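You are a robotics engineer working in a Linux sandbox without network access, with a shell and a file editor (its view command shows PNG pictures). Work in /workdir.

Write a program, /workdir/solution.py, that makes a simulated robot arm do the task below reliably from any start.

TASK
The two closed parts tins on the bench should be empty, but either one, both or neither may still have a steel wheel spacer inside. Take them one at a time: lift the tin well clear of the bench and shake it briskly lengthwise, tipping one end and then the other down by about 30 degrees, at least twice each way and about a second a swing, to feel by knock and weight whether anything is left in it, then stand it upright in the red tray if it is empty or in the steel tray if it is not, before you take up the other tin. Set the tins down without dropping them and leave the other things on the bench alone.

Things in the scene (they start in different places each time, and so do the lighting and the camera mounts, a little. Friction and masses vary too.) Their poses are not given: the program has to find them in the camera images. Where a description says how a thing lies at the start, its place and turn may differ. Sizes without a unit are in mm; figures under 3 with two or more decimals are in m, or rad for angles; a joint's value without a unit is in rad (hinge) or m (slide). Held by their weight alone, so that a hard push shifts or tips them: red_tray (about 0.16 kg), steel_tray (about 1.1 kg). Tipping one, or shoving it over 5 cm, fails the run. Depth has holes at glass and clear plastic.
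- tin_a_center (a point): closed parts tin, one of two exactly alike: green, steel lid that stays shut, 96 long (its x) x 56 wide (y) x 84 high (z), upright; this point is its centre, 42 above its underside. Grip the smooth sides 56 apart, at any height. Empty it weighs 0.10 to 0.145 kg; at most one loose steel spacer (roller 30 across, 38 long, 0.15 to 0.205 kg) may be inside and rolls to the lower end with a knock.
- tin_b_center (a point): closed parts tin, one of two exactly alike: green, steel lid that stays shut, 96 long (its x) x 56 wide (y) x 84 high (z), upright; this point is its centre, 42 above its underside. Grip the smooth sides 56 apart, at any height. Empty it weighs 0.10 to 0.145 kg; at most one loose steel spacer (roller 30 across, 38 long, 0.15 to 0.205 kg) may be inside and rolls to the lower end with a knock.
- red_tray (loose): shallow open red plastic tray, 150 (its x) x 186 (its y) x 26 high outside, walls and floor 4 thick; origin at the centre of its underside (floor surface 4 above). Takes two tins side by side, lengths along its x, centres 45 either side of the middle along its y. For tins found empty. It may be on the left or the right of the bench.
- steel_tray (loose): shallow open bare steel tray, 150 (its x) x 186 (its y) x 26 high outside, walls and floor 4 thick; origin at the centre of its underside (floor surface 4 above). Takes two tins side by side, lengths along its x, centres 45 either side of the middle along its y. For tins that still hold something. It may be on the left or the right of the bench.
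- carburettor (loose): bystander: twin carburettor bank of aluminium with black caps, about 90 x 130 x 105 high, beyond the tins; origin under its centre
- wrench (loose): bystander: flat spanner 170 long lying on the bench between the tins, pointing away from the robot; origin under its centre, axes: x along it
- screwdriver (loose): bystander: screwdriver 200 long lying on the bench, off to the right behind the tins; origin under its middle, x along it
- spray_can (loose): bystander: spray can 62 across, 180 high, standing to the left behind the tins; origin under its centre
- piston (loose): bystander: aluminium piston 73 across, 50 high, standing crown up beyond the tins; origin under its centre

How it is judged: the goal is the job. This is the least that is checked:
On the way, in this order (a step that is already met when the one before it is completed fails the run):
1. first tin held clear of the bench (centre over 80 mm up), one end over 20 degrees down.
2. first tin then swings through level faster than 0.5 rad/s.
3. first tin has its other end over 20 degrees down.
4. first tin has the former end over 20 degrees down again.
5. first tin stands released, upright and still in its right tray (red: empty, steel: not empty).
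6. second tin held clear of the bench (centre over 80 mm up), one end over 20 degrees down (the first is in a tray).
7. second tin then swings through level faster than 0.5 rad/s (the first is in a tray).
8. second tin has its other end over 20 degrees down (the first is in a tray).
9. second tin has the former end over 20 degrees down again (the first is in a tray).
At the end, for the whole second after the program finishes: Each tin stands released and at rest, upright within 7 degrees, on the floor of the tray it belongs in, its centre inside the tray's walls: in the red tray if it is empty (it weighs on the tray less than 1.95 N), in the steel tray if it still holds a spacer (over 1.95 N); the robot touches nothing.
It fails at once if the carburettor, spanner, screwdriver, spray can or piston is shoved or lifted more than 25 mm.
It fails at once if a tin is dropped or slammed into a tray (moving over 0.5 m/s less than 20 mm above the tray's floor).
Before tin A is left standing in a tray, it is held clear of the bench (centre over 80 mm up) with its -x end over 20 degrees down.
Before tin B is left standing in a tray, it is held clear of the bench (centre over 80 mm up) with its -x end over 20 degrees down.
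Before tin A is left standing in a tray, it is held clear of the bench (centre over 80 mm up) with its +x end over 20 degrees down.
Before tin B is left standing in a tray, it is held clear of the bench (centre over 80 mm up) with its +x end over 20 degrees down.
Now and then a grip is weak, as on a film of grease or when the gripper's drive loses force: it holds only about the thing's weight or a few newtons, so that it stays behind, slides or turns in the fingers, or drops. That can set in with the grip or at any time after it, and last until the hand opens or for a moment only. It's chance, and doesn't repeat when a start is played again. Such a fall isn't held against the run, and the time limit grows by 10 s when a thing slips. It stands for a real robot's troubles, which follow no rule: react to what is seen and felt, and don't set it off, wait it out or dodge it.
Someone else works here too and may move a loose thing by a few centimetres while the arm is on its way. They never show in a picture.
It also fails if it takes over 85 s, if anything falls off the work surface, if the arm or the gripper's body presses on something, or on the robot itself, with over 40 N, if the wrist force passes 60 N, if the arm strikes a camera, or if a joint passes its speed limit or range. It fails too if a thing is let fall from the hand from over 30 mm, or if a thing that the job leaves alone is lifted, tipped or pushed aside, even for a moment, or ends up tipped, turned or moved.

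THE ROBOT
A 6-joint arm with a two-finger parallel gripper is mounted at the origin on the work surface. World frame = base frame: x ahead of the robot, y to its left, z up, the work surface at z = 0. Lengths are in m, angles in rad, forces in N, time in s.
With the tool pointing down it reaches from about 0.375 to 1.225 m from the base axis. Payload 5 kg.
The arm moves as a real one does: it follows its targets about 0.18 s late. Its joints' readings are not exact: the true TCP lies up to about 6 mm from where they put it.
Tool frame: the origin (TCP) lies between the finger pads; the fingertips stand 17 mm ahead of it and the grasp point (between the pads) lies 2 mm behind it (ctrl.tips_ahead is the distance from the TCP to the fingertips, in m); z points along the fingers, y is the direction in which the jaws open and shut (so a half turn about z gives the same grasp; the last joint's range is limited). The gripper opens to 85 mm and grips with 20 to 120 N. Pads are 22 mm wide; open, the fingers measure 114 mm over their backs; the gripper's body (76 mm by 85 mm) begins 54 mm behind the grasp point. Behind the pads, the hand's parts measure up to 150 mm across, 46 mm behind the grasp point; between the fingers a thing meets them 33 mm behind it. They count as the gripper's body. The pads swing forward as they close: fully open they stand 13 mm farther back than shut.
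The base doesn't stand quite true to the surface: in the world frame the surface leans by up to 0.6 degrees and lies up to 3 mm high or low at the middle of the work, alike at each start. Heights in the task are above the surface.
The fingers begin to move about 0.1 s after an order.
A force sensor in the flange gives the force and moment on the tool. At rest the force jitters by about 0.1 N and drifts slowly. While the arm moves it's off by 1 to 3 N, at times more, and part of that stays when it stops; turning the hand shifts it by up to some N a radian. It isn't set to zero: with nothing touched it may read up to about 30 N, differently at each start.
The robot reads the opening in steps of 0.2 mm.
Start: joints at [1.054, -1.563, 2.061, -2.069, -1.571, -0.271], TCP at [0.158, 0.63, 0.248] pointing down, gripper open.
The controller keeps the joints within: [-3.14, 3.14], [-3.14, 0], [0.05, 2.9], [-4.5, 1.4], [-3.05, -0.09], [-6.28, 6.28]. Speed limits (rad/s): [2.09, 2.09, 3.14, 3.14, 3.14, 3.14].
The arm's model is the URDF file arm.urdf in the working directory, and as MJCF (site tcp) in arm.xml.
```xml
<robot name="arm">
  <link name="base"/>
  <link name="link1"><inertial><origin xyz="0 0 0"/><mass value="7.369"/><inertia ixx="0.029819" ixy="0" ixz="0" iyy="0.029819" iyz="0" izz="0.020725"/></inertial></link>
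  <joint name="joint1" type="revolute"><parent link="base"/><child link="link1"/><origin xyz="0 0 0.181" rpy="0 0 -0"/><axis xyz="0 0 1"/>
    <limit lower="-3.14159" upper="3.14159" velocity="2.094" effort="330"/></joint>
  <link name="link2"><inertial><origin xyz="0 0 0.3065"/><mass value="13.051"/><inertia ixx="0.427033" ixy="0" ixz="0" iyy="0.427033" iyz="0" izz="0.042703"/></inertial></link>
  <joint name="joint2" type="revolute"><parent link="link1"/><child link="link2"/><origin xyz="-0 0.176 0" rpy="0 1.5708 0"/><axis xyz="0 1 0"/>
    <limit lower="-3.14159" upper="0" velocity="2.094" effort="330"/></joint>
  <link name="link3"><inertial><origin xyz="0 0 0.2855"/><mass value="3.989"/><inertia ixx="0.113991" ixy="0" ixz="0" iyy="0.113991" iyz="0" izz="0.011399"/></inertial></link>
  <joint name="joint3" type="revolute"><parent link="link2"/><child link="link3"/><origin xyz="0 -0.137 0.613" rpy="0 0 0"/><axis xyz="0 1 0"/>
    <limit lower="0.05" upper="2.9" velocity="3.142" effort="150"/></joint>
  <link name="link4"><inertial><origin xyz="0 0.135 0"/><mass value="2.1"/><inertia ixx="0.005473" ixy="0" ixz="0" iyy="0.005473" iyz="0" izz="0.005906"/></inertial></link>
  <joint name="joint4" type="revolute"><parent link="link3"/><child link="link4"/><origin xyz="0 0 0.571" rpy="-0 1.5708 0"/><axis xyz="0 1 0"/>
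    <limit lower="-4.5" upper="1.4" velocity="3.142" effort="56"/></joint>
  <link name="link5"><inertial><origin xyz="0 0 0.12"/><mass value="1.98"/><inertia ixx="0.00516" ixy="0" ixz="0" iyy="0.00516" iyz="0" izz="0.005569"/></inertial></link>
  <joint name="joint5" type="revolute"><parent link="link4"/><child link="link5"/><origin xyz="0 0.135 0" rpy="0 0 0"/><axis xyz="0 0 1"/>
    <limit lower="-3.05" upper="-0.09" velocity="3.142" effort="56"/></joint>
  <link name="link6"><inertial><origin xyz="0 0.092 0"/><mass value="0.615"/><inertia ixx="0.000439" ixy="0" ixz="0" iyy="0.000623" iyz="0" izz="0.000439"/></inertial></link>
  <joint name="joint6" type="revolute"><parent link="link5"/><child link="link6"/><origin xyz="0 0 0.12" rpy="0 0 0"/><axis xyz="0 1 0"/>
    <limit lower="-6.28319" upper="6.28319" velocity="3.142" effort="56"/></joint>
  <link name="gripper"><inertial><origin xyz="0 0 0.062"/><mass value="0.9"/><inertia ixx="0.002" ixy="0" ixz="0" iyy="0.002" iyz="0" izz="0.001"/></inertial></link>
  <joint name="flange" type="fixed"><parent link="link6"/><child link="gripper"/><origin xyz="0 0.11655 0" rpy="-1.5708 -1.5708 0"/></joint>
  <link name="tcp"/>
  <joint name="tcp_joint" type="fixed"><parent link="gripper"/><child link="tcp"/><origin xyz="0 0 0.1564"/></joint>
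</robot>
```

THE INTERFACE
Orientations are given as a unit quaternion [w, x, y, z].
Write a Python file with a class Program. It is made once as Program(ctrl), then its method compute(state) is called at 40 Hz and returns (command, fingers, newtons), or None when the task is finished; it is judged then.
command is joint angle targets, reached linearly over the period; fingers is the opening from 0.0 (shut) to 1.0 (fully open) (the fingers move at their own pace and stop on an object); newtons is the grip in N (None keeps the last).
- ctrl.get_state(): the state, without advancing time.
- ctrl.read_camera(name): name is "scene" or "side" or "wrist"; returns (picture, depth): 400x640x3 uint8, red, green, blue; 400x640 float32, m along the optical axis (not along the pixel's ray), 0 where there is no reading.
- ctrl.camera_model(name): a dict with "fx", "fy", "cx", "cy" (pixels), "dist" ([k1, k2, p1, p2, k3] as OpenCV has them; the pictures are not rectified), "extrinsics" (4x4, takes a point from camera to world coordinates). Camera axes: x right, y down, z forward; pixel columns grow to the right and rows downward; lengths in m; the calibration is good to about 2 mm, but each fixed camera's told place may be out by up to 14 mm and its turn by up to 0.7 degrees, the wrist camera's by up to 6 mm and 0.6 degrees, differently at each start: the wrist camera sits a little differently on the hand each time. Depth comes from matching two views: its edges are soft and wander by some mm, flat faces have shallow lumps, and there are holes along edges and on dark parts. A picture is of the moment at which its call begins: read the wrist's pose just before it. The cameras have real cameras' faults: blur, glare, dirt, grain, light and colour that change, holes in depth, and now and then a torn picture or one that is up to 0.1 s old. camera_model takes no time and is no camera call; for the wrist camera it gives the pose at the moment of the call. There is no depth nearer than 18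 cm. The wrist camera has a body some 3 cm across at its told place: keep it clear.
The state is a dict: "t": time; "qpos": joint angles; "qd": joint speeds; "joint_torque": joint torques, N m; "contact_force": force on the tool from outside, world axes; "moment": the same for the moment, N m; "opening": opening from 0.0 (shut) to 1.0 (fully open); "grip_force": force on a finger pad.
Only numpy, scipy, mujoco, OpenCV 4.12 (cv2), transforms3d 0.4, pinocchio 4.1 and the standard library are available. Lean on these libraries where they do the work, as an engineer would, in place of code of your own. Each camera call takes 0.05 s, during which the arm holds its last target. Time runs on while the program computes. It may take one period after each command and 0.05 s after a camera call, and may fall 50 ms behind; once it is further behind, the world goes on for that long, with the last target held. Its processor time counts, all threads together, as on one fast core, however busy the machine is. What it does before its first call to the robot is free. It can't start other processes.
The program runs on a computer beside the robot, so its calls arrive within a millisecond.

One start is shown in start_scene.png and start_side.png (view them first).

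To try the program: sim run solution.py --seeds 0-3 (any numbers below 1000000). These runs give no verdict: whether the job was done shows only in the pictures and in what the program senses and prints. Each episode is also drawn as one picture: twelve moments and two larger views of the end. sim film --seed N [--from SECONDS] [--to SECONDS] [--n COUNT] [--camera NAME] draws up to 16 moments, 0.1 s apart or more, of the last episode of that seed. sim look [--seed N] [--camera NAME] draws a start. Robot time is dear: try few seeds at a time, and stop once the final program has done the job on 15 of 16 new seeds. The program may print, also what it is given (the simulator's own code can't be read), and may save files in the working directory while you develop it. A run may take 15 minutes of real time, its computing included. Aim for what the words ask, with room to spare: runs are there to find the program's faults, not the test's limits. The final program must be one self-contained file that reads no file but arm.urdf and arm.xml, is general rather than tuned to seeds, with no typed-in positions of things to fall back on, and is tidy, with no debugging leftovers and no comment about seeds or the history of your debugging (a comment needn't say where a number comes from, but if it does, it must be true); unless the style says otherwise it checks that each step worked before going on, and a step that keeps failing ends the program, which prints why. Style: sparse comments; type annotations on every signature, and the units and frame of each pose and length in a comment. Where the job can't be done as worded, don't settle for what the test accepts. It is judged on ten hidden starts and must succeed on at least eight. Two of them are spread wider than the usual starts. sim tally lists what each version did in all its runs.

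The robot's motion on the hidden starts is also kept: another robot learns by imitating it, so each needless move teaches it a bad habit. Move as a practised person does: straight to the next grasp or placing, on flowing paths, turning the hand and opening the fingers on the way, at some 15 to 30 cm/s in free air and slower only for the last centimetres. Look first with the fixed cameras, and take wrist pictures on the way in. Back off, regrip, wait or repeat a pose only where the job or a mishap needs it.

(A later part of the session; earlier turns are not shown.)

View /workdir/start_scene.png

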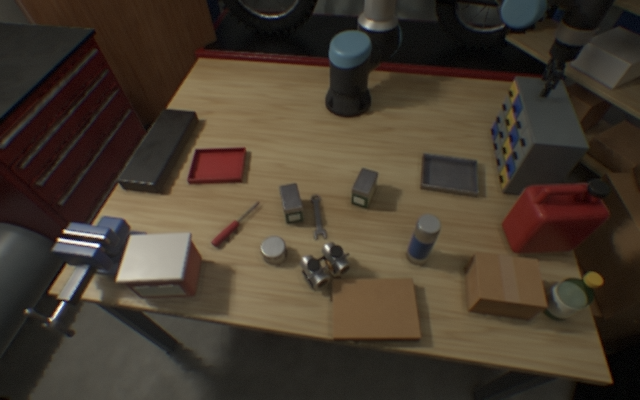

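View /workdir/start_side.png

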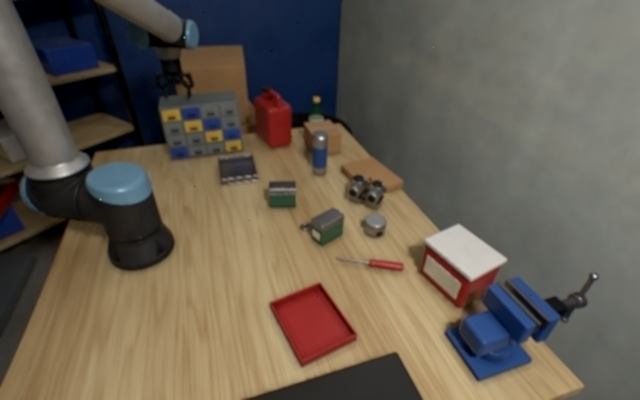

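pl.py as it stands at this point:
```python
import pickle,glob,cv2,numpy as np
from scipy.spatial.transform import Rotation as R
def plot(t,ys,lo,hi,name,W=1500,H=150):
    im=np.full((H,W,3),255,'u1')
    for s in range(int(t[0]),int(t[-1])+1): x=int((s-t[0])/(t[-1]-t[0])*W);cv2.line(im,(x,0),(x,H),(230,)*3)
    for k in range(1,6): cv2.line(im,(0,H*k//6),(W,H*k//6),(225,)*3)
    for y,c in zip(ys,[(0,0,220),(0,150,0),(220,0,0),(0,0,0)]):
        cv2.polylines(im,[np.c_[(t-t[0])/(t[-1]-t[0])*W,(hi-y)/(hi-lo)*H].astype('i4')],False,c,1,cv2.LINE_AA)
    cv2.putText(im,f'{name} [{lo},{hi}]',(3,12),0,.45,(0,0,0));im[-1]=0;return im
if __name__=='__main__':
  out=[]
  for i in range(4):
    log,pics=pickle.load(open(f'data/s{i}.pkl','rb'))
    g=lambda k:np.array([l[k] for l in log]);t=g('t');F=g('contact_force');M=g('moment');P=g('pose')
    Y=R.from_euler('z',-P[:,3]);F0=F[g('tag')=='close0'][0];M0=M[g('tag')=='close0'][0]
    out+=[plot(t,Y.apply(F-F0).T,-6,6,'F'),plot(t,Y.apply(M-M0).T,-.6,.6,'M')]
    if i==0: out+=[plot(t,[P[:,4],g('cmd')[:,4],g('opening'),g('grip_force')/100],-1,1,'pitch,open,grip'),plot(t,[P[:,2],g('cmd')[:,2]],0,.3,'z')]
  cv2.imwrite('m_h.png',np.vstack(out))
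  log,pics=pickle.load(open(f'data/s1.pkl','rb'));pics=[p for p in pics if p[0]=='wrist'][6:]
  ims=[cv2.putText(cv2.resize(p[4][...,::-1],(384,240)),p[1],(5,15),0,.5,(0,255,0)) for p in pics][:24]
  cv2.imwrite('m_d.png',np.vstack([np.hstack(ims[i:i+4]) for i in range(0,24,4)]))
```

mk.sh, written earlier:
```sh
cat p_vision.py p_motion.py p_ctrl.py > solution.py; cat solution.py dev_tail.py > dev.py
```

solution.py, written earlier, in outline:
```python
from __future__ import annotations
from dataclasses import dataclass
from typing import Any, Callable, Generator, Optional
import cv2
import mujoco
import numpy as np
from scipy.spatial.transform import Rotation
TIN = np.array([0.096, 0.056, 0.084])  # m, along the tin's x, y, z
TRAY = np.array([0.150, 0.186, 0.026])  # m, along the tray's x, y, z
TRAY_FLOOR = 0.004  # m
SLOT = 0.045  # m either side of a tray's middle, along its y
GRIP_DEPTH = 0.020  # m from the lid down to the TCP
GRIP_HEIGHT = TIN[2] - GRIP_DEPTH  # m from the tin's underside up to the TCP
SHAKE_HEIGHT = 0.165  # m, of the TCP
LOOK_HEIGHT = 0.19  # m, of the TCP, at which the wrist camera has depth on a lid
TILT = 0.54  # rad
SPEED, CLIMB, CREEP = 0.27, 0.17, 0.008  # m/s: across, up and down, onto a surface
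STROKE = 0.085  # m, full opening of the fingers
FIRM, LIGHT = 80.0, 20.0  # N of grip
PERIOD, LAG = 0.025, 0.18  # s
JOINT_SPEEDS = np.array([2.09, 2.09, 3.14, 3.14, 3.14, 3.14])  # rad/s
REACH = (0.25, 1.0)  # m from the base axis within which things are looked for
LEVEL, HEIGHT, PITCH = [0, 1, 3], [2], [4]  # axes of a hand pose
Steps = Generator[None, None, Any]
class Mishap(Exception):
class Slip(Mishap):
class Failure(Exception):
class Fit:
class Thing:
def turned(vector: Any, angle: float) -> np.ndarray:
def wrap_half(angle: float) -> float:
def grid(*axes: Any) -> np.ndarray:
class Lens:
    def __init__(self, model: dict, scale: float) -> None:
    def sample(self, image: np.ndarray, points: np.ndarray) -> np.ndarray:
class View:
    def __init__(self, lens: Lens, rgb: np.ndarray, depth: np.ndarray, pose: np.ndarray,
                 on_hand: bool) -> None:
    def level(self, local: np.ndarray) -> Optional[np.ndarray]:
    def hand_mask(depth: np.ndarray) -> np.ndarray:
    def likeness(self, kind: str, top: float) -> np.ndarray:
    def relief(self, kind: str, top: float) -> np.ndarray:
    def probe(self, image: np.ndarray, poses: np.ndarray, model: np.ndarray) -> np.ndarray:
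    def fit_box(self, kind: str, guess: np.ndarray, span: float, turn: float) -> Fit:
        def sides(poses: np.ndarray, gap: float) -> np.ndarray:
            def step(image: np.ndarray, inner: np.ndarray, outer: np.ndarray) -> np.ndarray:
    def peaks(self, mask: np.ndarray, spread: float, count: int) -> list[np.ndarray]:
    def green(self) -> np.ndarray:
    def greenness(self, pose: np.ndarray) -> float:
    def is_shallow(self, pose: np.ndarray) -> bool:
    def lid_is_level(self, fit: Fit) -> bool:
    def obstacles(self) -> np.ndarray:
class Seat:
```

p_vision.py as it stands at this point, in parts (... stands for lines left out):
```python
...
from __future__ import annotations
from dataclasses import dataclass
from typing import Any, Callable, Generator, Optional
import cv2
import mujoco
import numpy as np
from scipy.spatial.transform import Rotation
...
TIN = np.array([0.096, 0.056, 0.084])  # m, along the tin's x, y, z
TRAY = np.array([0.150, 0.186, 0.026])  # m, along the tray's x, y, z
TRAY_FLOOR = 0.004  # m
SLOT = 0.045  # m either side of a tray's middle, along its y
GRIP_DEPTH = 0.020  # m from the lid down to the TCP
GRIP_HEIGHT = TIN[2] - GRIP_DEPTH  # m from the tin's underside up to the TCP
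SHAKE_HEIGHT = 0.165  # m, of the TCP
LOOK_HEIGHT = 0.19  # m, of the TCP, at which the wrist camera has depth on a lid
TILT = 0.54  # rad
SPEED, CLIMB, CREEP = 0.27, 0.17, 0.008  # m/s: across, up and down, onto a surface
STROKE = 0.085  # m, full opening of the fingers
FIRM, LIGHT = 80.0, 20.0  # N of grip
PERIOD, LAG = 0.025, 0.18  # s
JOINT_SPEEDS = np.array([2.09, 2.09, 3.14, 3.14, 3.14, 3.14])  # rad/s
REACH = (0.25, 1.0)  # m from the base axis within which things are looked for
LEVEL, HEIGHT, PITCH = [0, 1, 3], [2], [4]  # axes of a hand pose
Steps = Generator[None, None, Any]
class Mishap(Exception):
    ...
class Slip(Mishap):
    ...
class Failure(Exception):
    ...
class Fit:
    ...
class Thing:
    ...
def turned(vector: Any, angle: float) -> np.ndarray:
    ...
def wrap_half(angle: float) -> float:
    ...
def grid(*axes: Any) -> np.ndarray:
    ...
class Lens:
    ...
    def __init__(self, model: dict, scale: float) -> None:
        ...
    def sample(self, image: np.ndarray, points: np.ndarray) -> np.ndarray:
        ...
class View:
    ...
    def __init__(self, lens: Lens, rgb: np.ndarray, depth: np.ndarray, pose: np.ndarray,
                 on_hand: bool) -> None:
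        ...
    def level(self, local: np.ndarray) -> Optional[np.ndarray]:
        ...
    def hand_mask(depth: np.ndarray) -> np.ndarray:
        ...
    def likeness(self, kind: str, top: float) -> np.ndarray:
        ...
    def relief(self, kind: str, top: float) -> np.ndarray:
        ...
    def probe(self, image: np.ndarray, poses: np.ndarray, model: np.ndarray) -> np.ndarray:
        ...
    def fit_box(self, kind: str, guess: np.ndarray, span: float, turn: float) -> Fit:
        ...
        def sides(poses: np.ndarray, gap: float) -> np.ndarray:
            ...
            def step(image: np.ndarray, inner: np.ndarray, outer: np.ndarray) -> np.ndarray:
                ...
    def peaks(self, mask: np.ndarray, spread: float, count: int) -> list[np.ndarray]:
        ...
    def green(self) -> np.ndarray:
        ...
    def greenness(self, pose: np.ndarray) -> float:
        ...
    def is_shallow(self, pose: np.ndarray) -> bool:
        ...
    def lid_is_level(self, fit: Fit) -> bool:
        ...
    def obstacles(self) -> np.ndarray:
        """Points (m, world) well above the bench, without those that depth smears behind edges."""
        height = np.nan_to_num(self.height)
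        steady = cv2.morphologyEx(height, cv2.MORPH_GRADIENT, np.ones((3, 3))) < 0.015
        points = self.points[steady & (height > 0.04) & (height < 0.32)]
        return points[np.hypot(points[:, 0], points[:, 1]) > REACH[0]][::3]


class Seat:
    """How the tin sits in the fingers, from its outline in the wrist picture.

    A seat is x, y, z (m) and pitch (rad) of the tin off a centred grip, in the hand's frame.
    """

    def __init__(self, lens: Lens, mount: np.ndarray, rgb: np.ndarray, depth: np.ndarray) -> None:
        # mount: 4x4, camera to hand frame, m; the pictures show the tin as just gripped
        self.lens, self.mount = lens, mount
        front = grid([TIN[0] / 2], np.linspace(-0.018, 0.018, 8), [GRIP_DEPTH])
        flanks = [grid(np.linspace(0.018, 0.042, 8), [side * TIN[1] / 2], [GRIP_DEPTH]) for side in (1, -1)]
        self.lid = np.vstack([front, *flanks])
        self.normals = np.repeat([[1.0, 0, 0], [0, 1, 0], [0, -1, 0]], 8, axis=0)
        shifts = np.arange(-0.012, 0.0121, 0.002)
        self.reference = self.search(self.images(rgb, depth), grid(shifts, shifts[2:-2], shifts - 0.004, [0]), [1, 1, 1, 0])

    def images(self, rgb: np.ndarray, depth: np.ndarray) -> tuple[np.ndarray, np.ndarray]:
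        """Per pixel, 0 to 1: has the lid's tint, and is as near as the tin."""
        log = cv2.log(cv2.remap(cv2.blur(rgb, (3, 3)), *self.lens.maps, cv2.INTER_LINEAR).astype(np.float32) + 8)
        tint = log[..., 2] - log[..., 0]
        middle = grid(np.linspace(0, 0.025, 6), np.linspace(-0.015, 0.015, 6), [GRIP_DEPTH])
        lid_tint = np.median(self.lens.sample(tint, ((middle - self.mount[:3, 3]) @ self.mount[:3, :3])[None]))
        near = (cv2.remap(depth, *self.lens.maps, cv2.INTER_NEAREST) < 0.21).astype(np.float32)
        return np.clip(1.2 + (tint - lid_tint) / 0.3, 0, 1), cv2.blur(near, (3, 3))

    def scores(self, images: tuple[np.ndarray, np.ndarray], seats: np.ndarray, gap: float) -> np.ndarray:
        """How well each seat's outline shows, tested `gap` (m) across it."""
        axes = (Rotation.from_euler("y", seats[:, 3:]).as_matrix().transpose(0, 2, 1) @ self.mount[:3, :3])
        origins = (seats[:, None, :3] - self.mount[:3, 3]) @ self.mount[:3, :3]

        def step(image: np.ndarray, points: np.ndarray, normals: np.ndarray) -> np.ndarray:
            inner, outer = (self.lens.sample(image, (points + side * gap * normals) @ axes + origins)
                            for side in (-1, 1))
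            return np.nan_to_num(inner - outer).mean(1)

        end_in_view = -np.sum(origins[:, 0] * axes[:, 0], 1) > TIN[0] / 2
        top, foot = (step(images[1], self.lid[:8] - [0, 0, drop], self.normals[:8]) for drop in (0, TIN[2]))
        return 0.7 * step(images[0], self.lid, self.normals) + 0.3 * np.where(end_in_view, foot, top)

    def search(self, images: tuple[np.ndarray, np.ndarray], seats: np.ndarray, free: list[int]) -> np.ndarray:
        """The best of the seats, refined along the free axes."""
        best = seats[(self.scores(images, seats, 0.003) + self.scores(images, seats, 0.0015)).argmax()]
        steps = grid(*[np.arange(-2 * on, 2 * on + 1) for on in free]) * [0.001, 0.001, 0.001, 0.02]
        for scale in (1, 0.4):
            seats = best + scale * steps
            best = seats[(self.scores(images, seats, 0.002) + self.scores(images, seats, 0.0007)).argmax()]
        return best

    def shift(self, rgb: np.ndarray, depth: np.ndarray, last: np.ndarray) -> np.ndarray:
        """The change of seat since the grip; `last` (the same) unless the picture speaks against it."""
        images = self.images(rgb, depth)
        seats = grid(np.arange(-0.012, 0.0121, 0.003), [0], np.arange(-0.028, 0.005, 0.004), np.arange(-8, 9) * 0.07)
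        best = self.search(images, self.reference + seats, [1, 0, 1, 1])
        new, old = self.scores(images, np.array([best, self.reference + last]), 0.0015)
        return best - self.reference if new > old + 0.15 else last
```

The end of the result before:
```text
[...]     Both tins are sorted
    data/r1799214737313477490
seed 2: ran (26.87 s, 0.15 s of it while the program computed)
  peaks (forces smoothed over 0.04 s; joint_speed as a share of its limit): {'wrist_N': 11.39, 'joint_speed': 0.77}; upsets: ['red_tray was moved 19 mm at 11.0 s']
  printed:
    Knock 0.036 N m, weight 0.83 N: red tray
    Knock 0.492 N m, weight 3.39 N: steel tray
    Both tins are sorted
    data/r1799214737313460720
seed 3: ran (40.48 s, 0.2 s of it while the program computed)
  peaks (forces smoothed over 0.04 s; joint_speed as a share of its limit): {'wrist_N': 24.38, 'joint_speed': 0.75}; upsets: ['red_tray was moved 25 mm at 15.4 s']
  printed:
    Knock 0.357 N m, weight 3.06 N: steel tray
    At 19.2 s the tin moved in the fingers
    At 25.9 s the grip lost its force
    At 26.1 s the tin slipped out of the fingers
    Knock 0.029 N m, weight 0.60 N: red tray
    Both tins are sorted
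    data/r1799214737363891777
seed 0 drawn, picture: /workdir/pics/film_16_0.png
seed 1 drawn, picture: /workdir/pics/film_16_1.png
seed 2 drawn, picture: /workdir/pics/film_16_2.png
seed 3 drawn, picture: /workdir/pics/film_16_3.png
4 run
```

```bash
cd /workdir; cat data/r1799214737363891777.txt; sim film --seed 3 --from 16 --to 31 --n 16 --camera side
cat > pl3.py <<'E'
from pl import *
import sys
out=[]
for k in sys.argv[1:]:
    log=pickle.load(open(f'data/{k}.log','rb'))
    g=lambda k:np.array([l[k] for l in log]);t=g('t');F=g('contact_force');P=g('pose')
    v=np.gradient(P[:,:3],t,axis=0)
    out+=[plot(t,[np.hypot(v[:,0],v[:,1]),abs(v[:,2]),P[:,2],np.linalg.norm(v,axis=1)],0,.36,'vxy vz z v'),plot(t,[P[:,4],P[:,3],g('opening'),g('grip_force')/100],-1,1.1,'pitch yaw open grip'),plot(t,[F[:,2]-F[0,2]],-10,20,'fz')]
cv2.imwrite('m_h.png',np.vstack(out))
E
python3 pl3.py r1799214737314841160 r1799214737313460720 r1799214737363891777
```

View /workdir/pics/film_16_3.png

View /workdir/m_h.png

```text
2.95 tin hand [ 0.446  0.165  0.287  0.004 -0.   ] pose [ 0.5127  0.0463 -0.3862] base -0.0076 False shift [0. 0. 0. 0.]
3.20 tin hand [ 0.48   0.109  0.263 -0.158 -0.001] pose [ 0.5132  0.0445 -0.3975] base -0.0075 True shift [0. 0. 0. 0.]
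3.45 tin hand [ 0.505  0.062  0.217 -0.328 -0.   ] pose [ 0.5127  0.0437 -0.3806] base -0.0072 True shift [0. 0. 0. 0.]
3.70 tin hand [ 0.512  0.047  0.173 -0.381 -0.   ] pose [ 0.5127  0.0437 -0.3806] base -0.0069 True shift [0. 0. 0. 0.]
6.45 seat [0. 0. 0. 0.]
7.45 seat [0. 0. 0. 0.]
8.45 seat [0. 0. 0. 0.]
9.45 seat [0. 0. 0. 0.]
11.05 steel hand [ 0.516  0.179  0.171 -0.254  0.   ] pose [ 0.5247  0.3529 -0.1326] base -0.0069 False shift [0. 0. 0. 0.]
11.30 steel hand [ 0.518  0.244  0.171 -0.193  0.   ] pose [ 0.5247  0.3437 -0.1239] base -0.0072 False shift [0. 0. 0. 0.]
11.55 steel hand [ 0.519  0.292  0.161 -0.146 -0.   ] pose [ 0.5247  0.3445 -0.1326] base -0.0072 True shift [0. 0. 0. 0.]
11.80 steel hand [ 0.519  0.3    0.136 -0.127  0.   ] pose [ 0.5242  0.3445 -0.1268] base -0.0069 True shift [0. 0. 0. 0.]
12.90 release [ 5.190e-01  2.990e-01  6.070e-02 -1.239e-01  3.000e-04] hang 0.0643
14.90 tin hand [ 0.547  0.05   0.21  -0.155 -0.   ] pose [ 0.5546 -0.0821 -0.1706] base -0.0071 False shift [0. 0. 0. 0.]
15.15 tin hand [ 0.554 -0.015  0.207 -0.163 -0.001] pose [ 0.5549 -0.0835 -0.1819] base -0.0071 True shift [0. 0. 0. 0.]
15.40 tin hand [ 0.555 -0.066  0.175 -0.169 -0.001] pose [ 0.5536 -0.0848 -0.165 ] base -0.0067 True shift [0. 0. 0. 0.]
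18.12 seat [0. 0. 0. 0.]
19.18 seat [  8.   0.   4. 152.]
20.95 release [ 0.5459 -0.0835  0.0645 -0.165  -0.1517] hang 0.0643
22.57 tin hand [ 0.546 -0.084  0.218 -0.165 -0.001] pose [ 0.5557 -0.0863 -0.1706] base -0.0068 True shift [  8.   0.   4. 152.]
22.82 tin hand [ 0.547 -0.084  0.222 -0.164 -0.   ] pose [ 0.5549 -0.0863 -0.1819] base -0.0069 True shift [  8.   0.   4. 152.]
23.07 tin hand [ 0.553 -0.086  0.21  -0.158 -0.001] pose [ 0.5549 -0.0863 -0.1706] base -0.0068 True shift [  8.   0.   4. 152.]
23.32 tin hand [ 0.556 -0.086  0.172 -0.154 -0.   ] pose [ 0.5549 -0.0869 -0.1669] base -0.0066 True shift [  8.   0.   4. 152.]
26.10 release [ 0.5562 -0.0865  0.1579 -0.1542  0.5115] hang 0.0644
27.70 tin hand [ 0.555 -0.087  0.219 -0.165 -0.   ] pose [ 0.6031 -0.0978 -0.1294] base -0.0068 True shift [0. 0. 0. 0.]
27.95 tin hand [ 0.565 -0.089  0.227 -0.158 -0.   ] pose [ 0.6026 -0.0978 -0.1462] base -0.0070 True shift [0. 0. 0. 0.]
28.20 tin hand [ 0.591 -0.095  0.21  -0.139 -0.001] pose [ 0.6034 -0.0978 -0.1462] base -0.0067 True shift [0. 0. 0. 0.]
28.45 tin hand [ 0.602 -0.098  0.169 -0.13  -0.   ] pose [ 0.6034 -0.0978 -0.1537] base -0.0064 True shift [0. 0. 0. 0.]
31.15 seat [0. 0. 0. 0.]
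32.15 seat [0. 0. 0. 0.]
33.15 seat [0. 0. 0. 0.]
34.15 seat [0. 0. 0. 0.]
35.85 red hand [ 0.46  -0.176  0.173 -0.039  0.   ] pose [ 0.3394 -0.2185  0.0368] base -0.0065 False shift [0. 0. 0. 0.]
36.10 red hand [ 0.403 -0.207  0.173 -0.002  0.   ] pose [ 0.3377 -0.218   0.0494] base -0.0065 True shift [0. 0. 0. 0.]
36.35 red hand [ 0.355 -0.219  0.16   0.027 -0.   ] pose [ 0.3399 -0.2172  0.031 ] base -0.0063 True shift [0. 0. 0. 0.]
36.60 red hand [ 0.341 -0.219  0.134  0.036 -0.   ] pose [ 0.3393 -0.2166  0.0339] base -0.0060 True shift [0. 0. 0. 0.]
37.67 release [ 3.394e-01 -2.186e-01  6.180e-02  3.680e-02 -1.000e-04] hang 0.0644
picture: /workdir/pics/part_0_3.png
```

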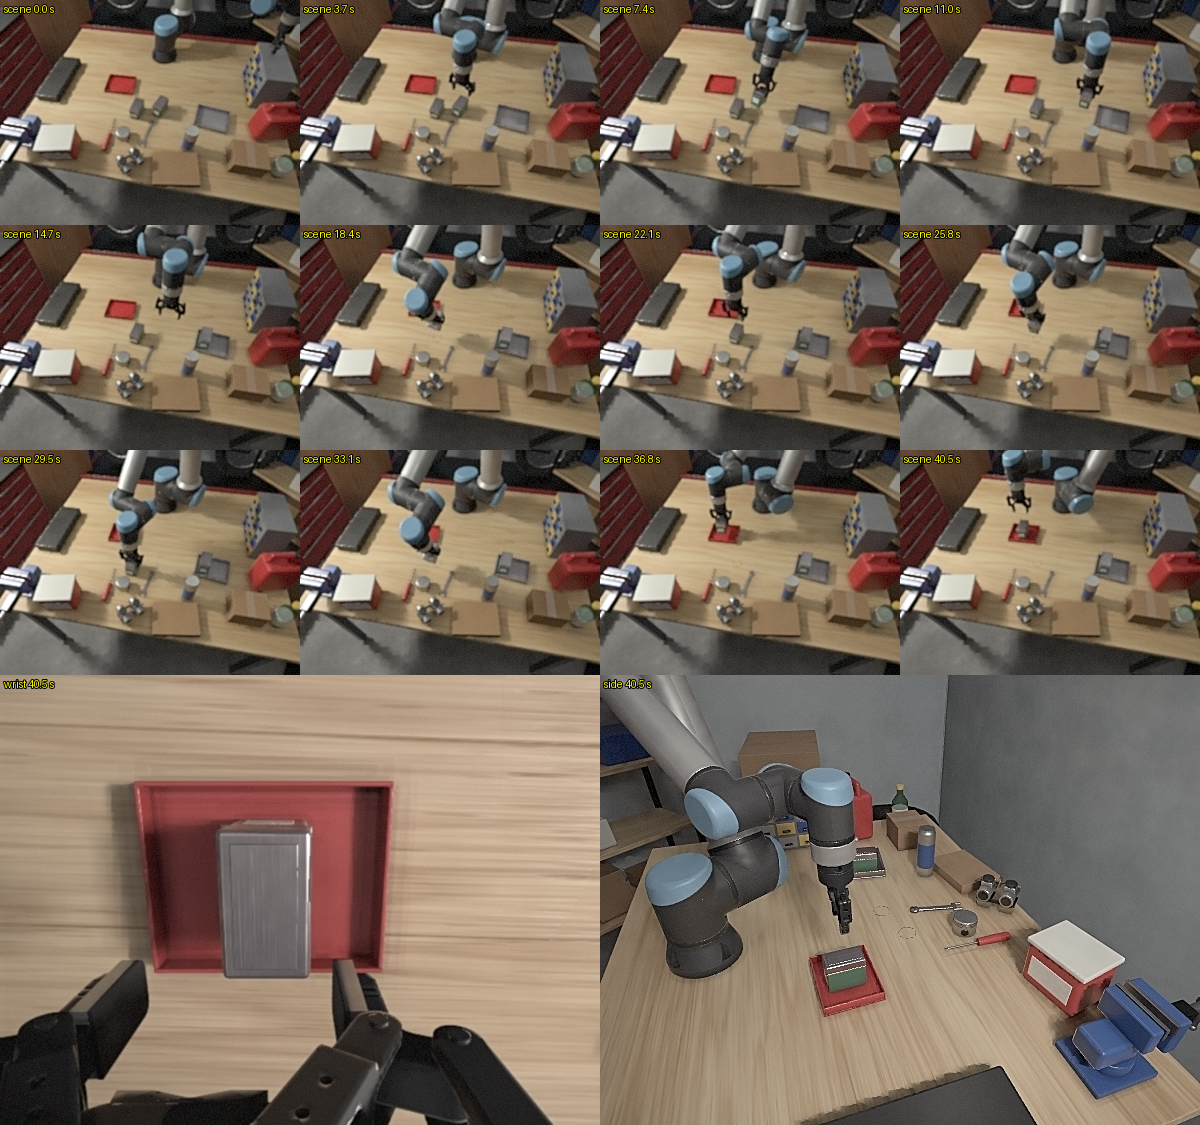

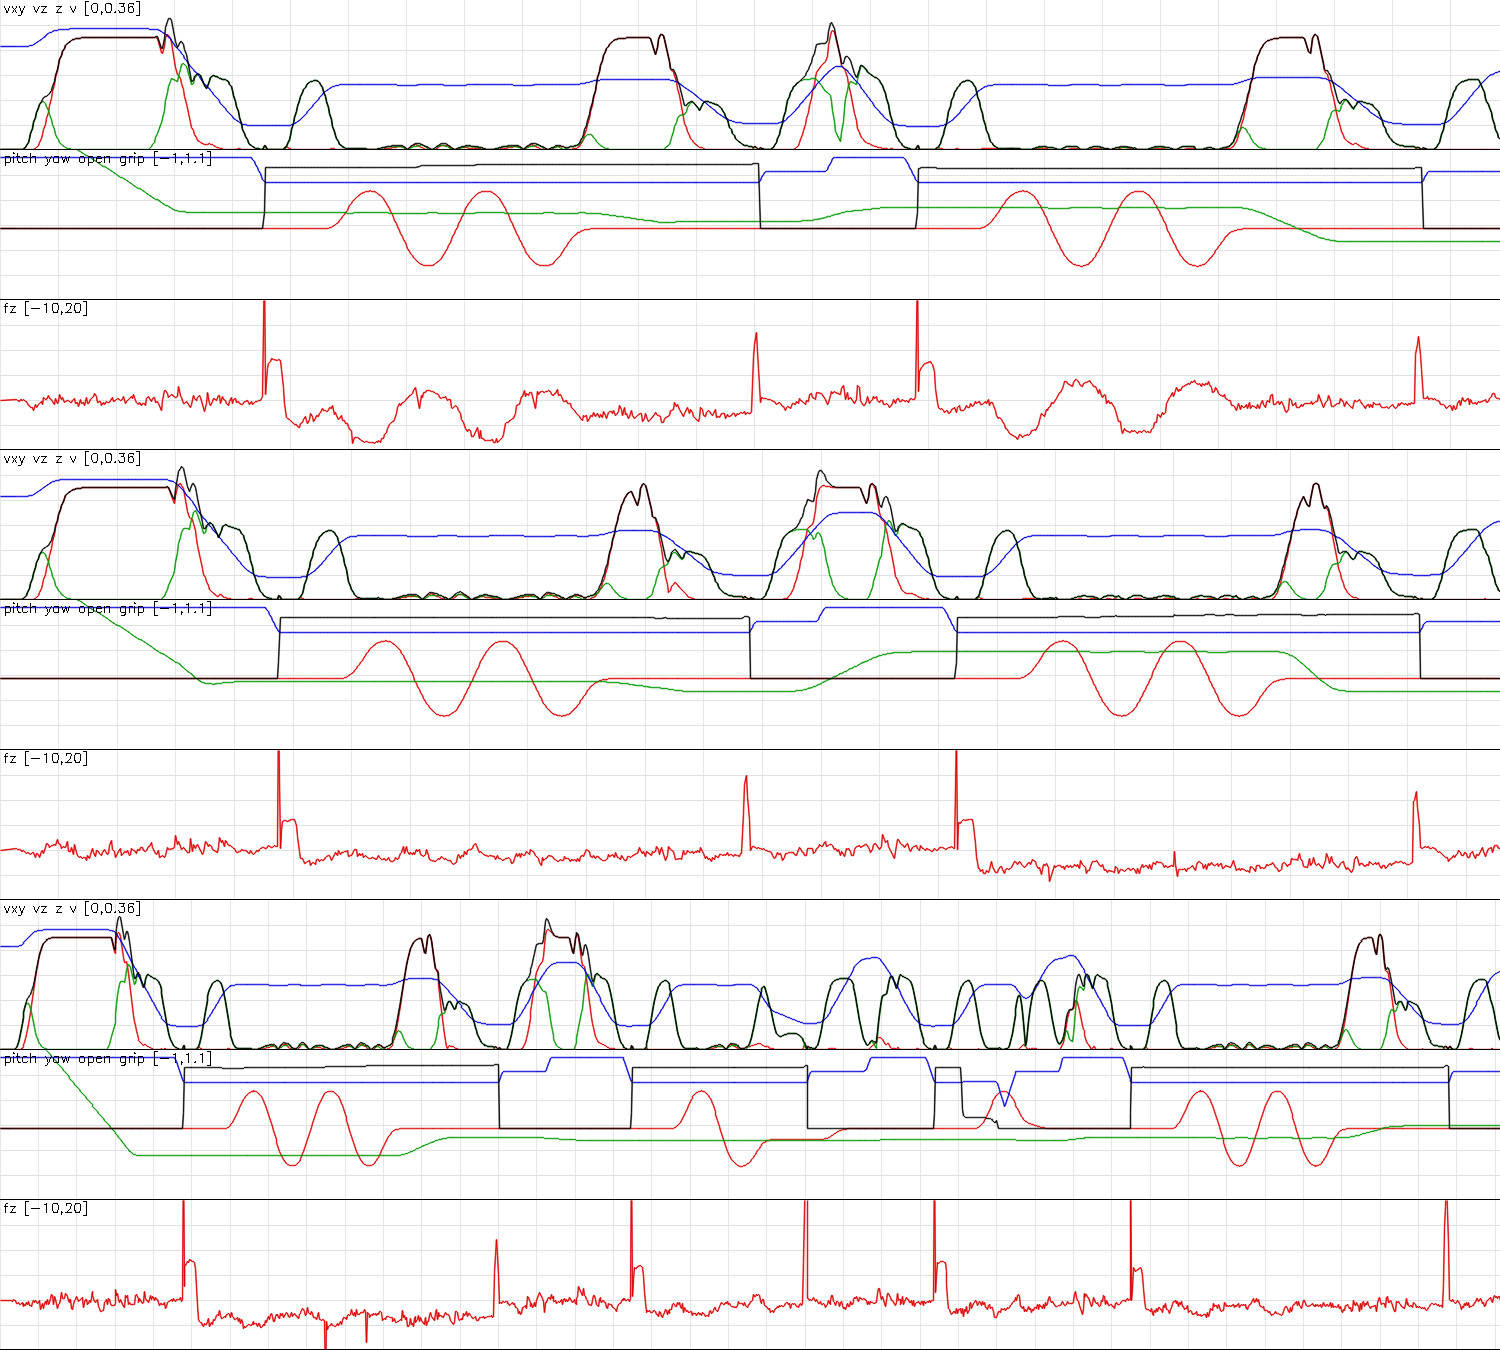

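```bash
cd /workdir; cat > t4.py <<'E'
import pickle,sys
from solution import *
A=Arm()
def load(k):
    return [(n,t,h,m,p,cv2.imdecode(r,1),d.astype('f4')/1e4) for n,t,h,m,p,r,d in pickle.load(open(f'data/{k}.pic','rb'))]
def mount(h,p):
    T=np.eye(4);T[:3,3]=h[:3];T[:3,:3]=Rotation.from_euler('ZY',h[3:]).as_matrix();return np.linalg.inv(T)@p
def drawseat(S,r,d,seat):
    im=cv2.remap(r,*S.lens.maps,1)[...,::-1].copy();I=S.images(r,d)
    c=grid([-.5,.5],[-.5,.5],[-1,0])*TIN+[0,0,GRIP_DEPTH]
    q=(Rotation.from_euler('y',seat[3]).apply(c)+seat[:3]-S.mount[:3,3])@S.mount[:3,:3]@S.lens.k.T;q=q[:,:2]/q[:,2:]
    for i,j in((1,3),(3,7),(7,5),(5,1),(4,6),(4,5),(6,7)): cv2.line(im,tuple(q[i].astype(int)),tuple(q[j].astype(int)),(0,255,0))
    return np.hstack([im[40:360,100:440],(np.dstack([I[0],I[0],I[1]])*255).astype('u1')[40:360,100:440]])
if __name__=='__main__':
  pics=[p for p in load(sys.argv[1]) if float(sys.argv[2])<p[1]<float(sys.argv[3])]
  n,t,h,m,p,r,d=pics[0];S=Seat(Lens(m,1),mount(h,p),r,d);print(S.reference);out=[]
  for n,t,h,m,p,r,d in pics[:6]:
    s=S.shift(r,d,np.array([.02,0,.02,0]));print(t,h.round(3),(s*1e3).round(0),S.scores(S.images(r,d),np.array([S.reference+s,S.reference]),.0015));out.append(drawseat(S,r,d,S.reference+s))
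  out+=[out[0]*0]*(len(out)%2)
  cv2.imwrite('m_h.png',np.vstack([np.hstack(out[i:i+2]) for i in range(0,len(out),2)]))
E
python3 t4.py r1799214737363891777 16 21
```

View /workdir/m_h.png

View /workdir/pics/part_0_3.png

```text
[-0.0048 -0.0006 -0.0028  0.    ]
16.625 [ 0.554 -0.085  0.058 -0.165 -0.001] [  1.   0.  -1. -22.] [0.6328083 0.6294927]
18.075 [ 0.554 -0.085  0.157 -0.166  0.446] [-0.  0. -0.  0.] [0.90010136 0.89762115]
19.075 [ 0.555 -0.086  0.155 -0.17  -0.434] [  9.   0.   4. 152.] [0.7892462 0.6245191]
19.125 [ 0.555 -0.086  0.155 -0.17  -0.434] [  9.   0.   4. 152.] [0.79586995 0.60595495]
19.95 [ 0.547 -0.084  0.119 -0.166 -0.189] [ 1.  0.  0. 12.] [0.8802142  0.83558136]
```

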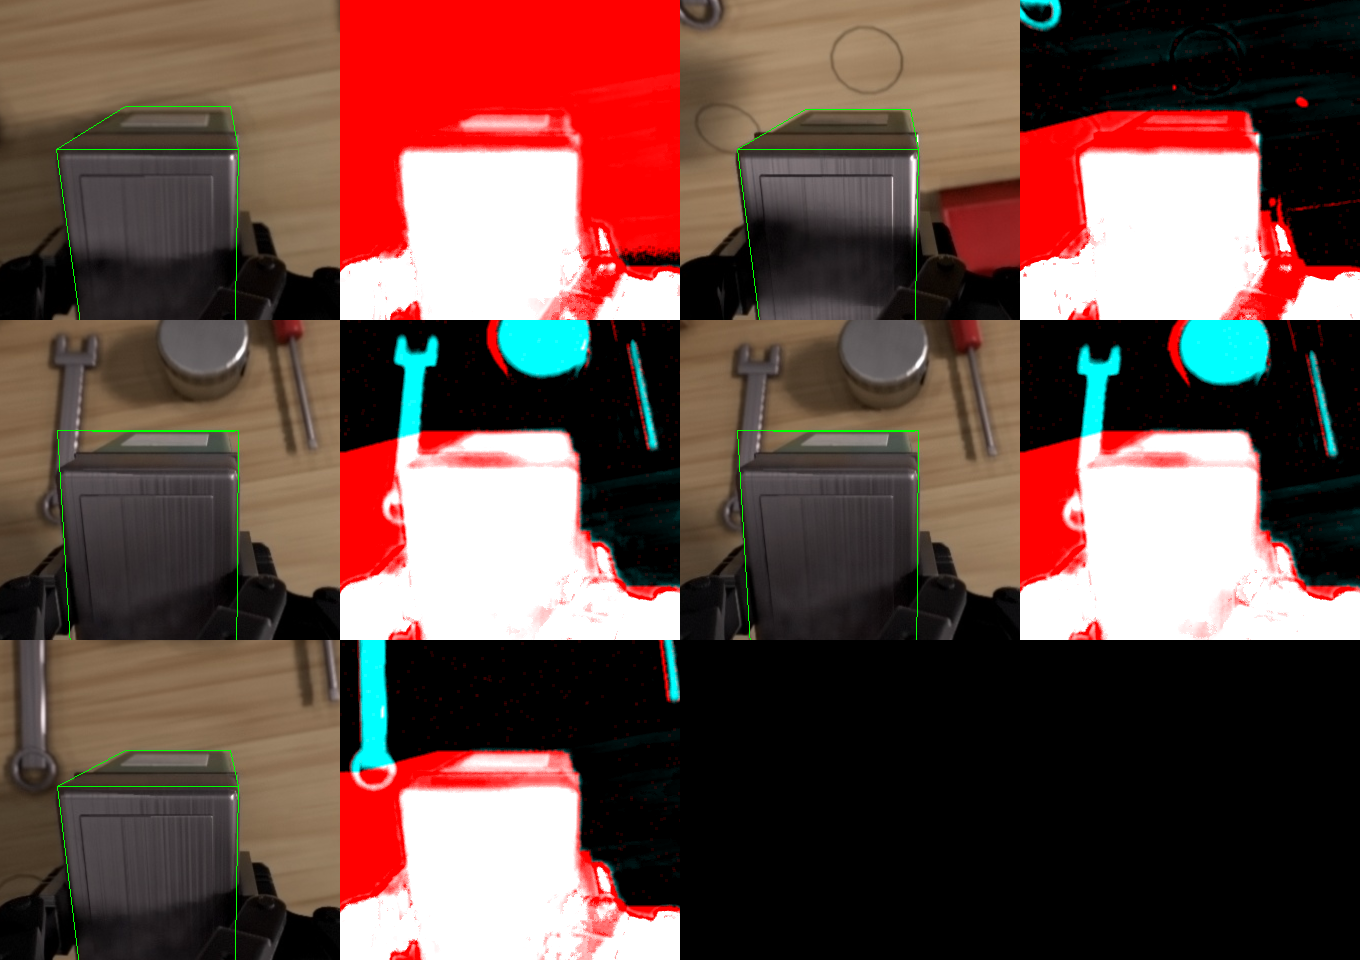

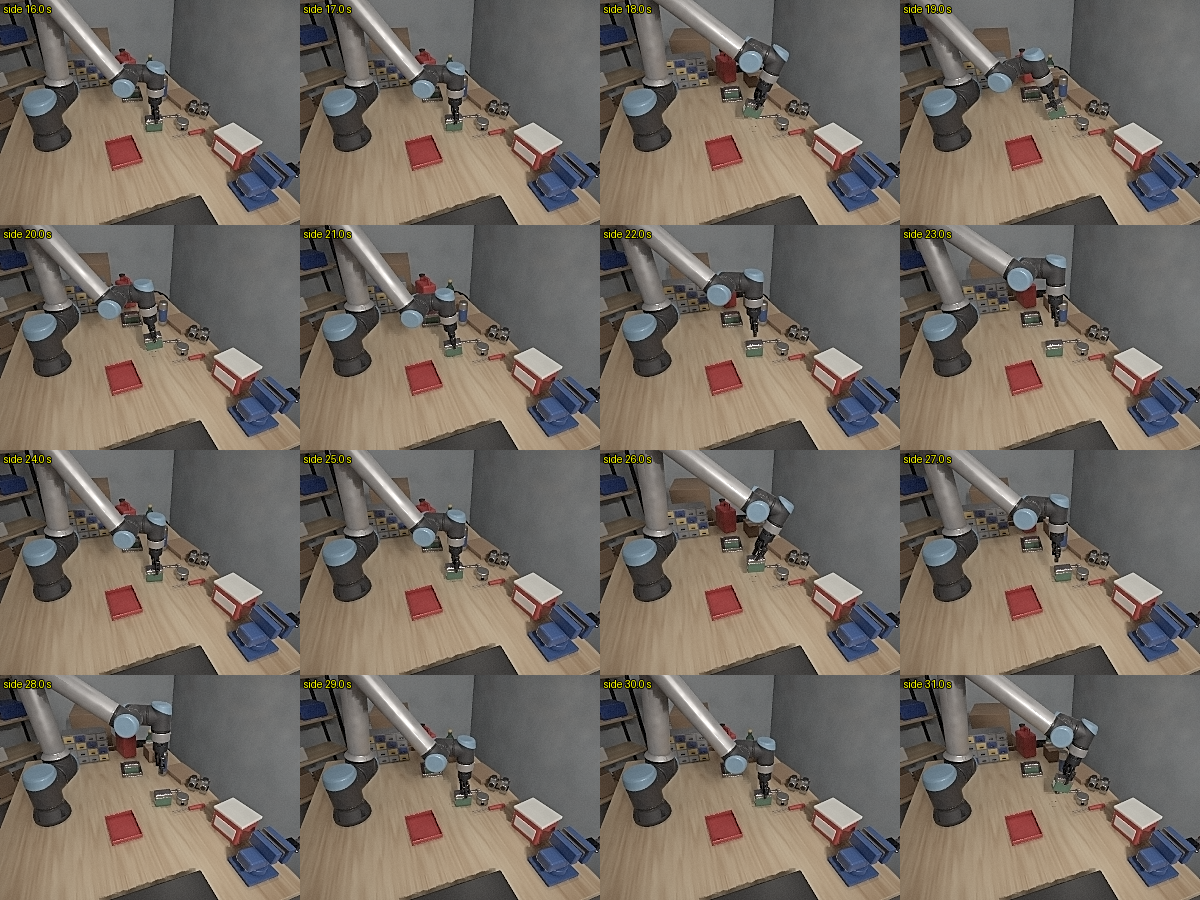

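```bash
cd /workdir; python3 - <<'E'
s=open('p_vision.py').read()
s=s[:s.index("class Seat:")]+'''class Seat:
    """How the tin sits in the fingers, from its outline in the wrist picture.

    A seat is x, y, z (m) and pitch (rad) of the tin off a centred grip, in the hand's frame.
    """

    def __init__(self, lens: Lens, mount: np.ndarray, rgb: np.ndarray, depth: np.ndarray) -> None:
        # mount: 4x4, camera to hand frame, m; the pictures show the tin as just gripped
        self.lens, self.mount = lens, mount
        self.front = grid([TIN[0] / 2], np.linspace(-0.018, 0.018, 8), [GRIP_DEPTH])
        self.flank = grid(np.linspace(0.018, 0.042, 8), [TIN[1] / 2], [GRIP_DEPTH])
        shifts = np.arange(-0.010, 0.0101, 0.002)
        seats = grid(shifts, shifts[1:-1], shifts - 0.003, [0])
        self.reference = self.search(self.images(rgb, depth, 0.18), seats, [1, 1, 1, 0])

    def images(self, rgb: np.ndarray, depth: np.ndarray, reach: float) -> tuple[np.ndarray, np.ndarray]:
        """Per pixel, 0 to 1: has the lid's tint, and is nearer than `reach` (m) or has no depth."""
        log = cv2.log(cv2.remap(cv2.blur(rgb, (3, 3)), *self.lens.maps, cv2.INTER_LINEAR).astype(np.float32) + 8)
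        tint = cv2.transform(log, np.array([[1.0, -1, 0], [0, -1, 1]]))
        middle = grid(np.linspace(0.005, 0.03, 6), np.linspace(-0.015, 0.015, 6), [GRIP_DEPTH])
        tint -= np.median(self.lens.sample(tint, ((middle - self.mount[:3, 3]) @ self.mount[:3, :3])[None])[0], 0)
        near = (cv2.remap(depth, *self.lens.maps, cv2.INTER_NEAREST) < reach).astype(np.float32)
        return np.clip(1.25 - cv2.magnitude(*cv2.split(tint)) / 0.22, 0, 1), cv2.blur(near, (3, 3))

    def edges(self, images: tuple[np.ndarray, np.ndarray], seats: np.ndarray, gap: float) -> np.ndarray:
        """How well, tested `gap` (m) across, each seat shows: lid front, left, right; silhouette."""
        axes = Rotation.from_euler("y", seats[:, 3:]).as_matrix().transpose(0, 2, 1) @ self.mount[:3, :3]
        origins = (seats[:, None, :3] - self.mount[:3, 3]) @ self.mount[:3, :3]

        def step(image: np.ndarray, points: np.ndarray, across: np.ndarray) -> np.ndarray:
            inner, outer = (self.lens.sample(image, (points + side * across) @ axes + origins) for side in (-1, 1))
            return np.nan_to_num(inner - outer).mean(1)

        (lid, near), (ahead, left, _) = images, gap * np.eye(3)
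        end_in_view = -np.sum(origins[:, 0] * axes[:, 0], 1) > TIN[0] / 2
        silhouette = np.where(end_in_view, step(near, self.front - [0, 0, TIN[2]], 1.7 * ahead),
                              step(near, self.front, ahead))
        return np.c_[step(lid, self.front, ahead), step(lid, self.flank, left),
                     step(lid, self.flank * [1, -1, 1], -left), silhouette]

    def search(self, images: tuple[np.ndarray, np.ndarray], seats: np.ndarray, free: list[int]) -> np.ndarray:
        """The best of the seats, refined along the free axes."""
        steps = grid(*[np.arange(-2 * on, 2 * on + 1) for on in free]) * [0.001, 0.001, 0.001, 0.02]
        for gaps, scale in (((0.003, 0.0015), 1), ((0.002, 0.0007), 0.4), ((0.002, 0.0007), 0)):
            best = seats[(sum(self.edges(images, seats, gap) for gap in gaps) @ [0.6, 1, 0.6, 1]).argmax()]
            seats = best + scale * steps
        return best

    def shift(self, rgb: np.ndarray, depth: np.ndarray, last: np.ndarray) -> np.ndarray:
        """The change of seat since the grip; `last` (the same) unless the picture speaks against it."""
        images = self.images(rgb, depth, 0.21)
        seats = grid(np.arange(-0.012, 0.0121, 0.003), [0], np.arange(-0.028, 0.001, 0.004), np.arange(-8, 9) * 0.07)
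        best = self.search(images, self.reference + seats, [1, 0, 1, 1])
        new, old = self.edges(images, np.array([best, self.reference + last]), 0.002)
        moved = np.any((new - old > 0.45)[[1, 3]] & (old < 0.35)[[1, 3]]) and new.sum() > old.sum() + 0.3
        return best - self.reference if moved else last
'''
open('p_vision.py','w').write(s)
s=open('t4.py').read().replace("S.images(r,d)","S.images(r,d,.21)").replace("S.scores","S.edges").replace(".0015)",".002).round(2).tolist()")
open('t4.py','w').write(s)
E
sh mk.sh; cat > t5.py <<'E'
from t4 import *
import glob
for f in sorted(glob.glob('data/r*.pic'))[int(sys.argv[1]):]:
    k=f[5:-4];log=pickle.load(open(f'data/{k}.log','rb'));T=np.array([l['t'] for l in log]);G=np.array([l['grip_force'] for l in log]);S=None;last=0
    for n,t,h,m,p,r,d in load(k):
        if n!='wrist':continue
        if np.interp(t,T,G)<10: S=None;continue
        if S is None: S=Seat(Lens(m,1),mount(h,p),r,d);print(k,round(t,1),'ref',(S.reference*1e3).round(1),S.edges(S.images(r,d,.18),S.reference[None],.002).round(2));continue
        s=S.shift(r,d,np.zeros(4));e=S.edges(S.images(r,d,.21),S.reference[None],.002)[0]
        if s.any() or e[[1,3]].min()<.45: print('    ',round(t,2),(s*1e3).round(0),e.round(2))
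E
python3 t5.py 0
```

```text
r1799214737313460720 4.9 ref [-4.6 -1.4 -3.   0. ] [[0.89 0.78 0.93 1.  ]]
r1799214737313460720 16.4 ref [-5.6 -1.  -4.6  0. ] [[1.   0.94 0.99 1.  ]]
     18.9 [0. 0. 0. 0.] [0.34 0.3  0.87 0.98]
     20.9 [0. 0. 0. 0.] [0.34 0.3  0.86 1.  ]
r1799214737313477490 5.1 ref [-6.   4.4 -4.8  0. ] [[0.99 0.98 0.85 0.99]]
r1799214737313477490 17.4 ref [-5.4  5.  -6.2  0. ] [[0.97 0.94 0.98 0.99]]
     24.02 [0. 0. 0. 0.] [0.87 0.34 0.24 1.  ]
     24.27 [0. 0. 0. 0.] [0.67 0.38 0.29 1.  ]
r1799214737314841160 4.7 ref [-2.4 -3.  -2.   0. ] [[0.94 0.94 0.83 0.99]]
     11.21 [0. 0. 0. 0.] [0.79 0.33 0.9  0.8 ]
r1799214737314841160 16.0 ref [-3.6 -2.6 -1.8  0. ] [[0.98 0.96 0.83 1.  ]]
r1799214737363891777 5.0 ref [-4.4 -1.  -2.4  0. ] [[0.79 0.92 0.93 1.  ]]
     11.0 [-0.  0. -2.  0.] [0.86 0.24 0.93 1.  ]
     11.25 [0. 0. 0. 0.] [0.74 0.26 0.97 1.  ]
     11.5 [0. 0. 0. 0.] [0.69 0.21 0.82 1.  ]
     11.75 [0. 0. 0. 0.] [0.57 0.16 0.13 1.  ]
r1799214737363891777 16.6 ref [-4.6 -0.4 -3.2  0. ] [[0.99 0.99 0.94 0.99]]
r1799214737363891777 24.5 ref [-5.  -1.4 -1.8  0. ] [[1.   0.99 0.97 1.  ]]
r1799214737363891777 29.6 ref [-4.  -0.4 -4.2  0. ] [[0.84 0.99 0.96 1.  ]]
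     32.1 [0. 0. 0. 0.] [0.36 0.12 0.73 0.87]
     34.1 [0. 0. 0. 0.] [0.39 0.12 0.76 0.88]
```

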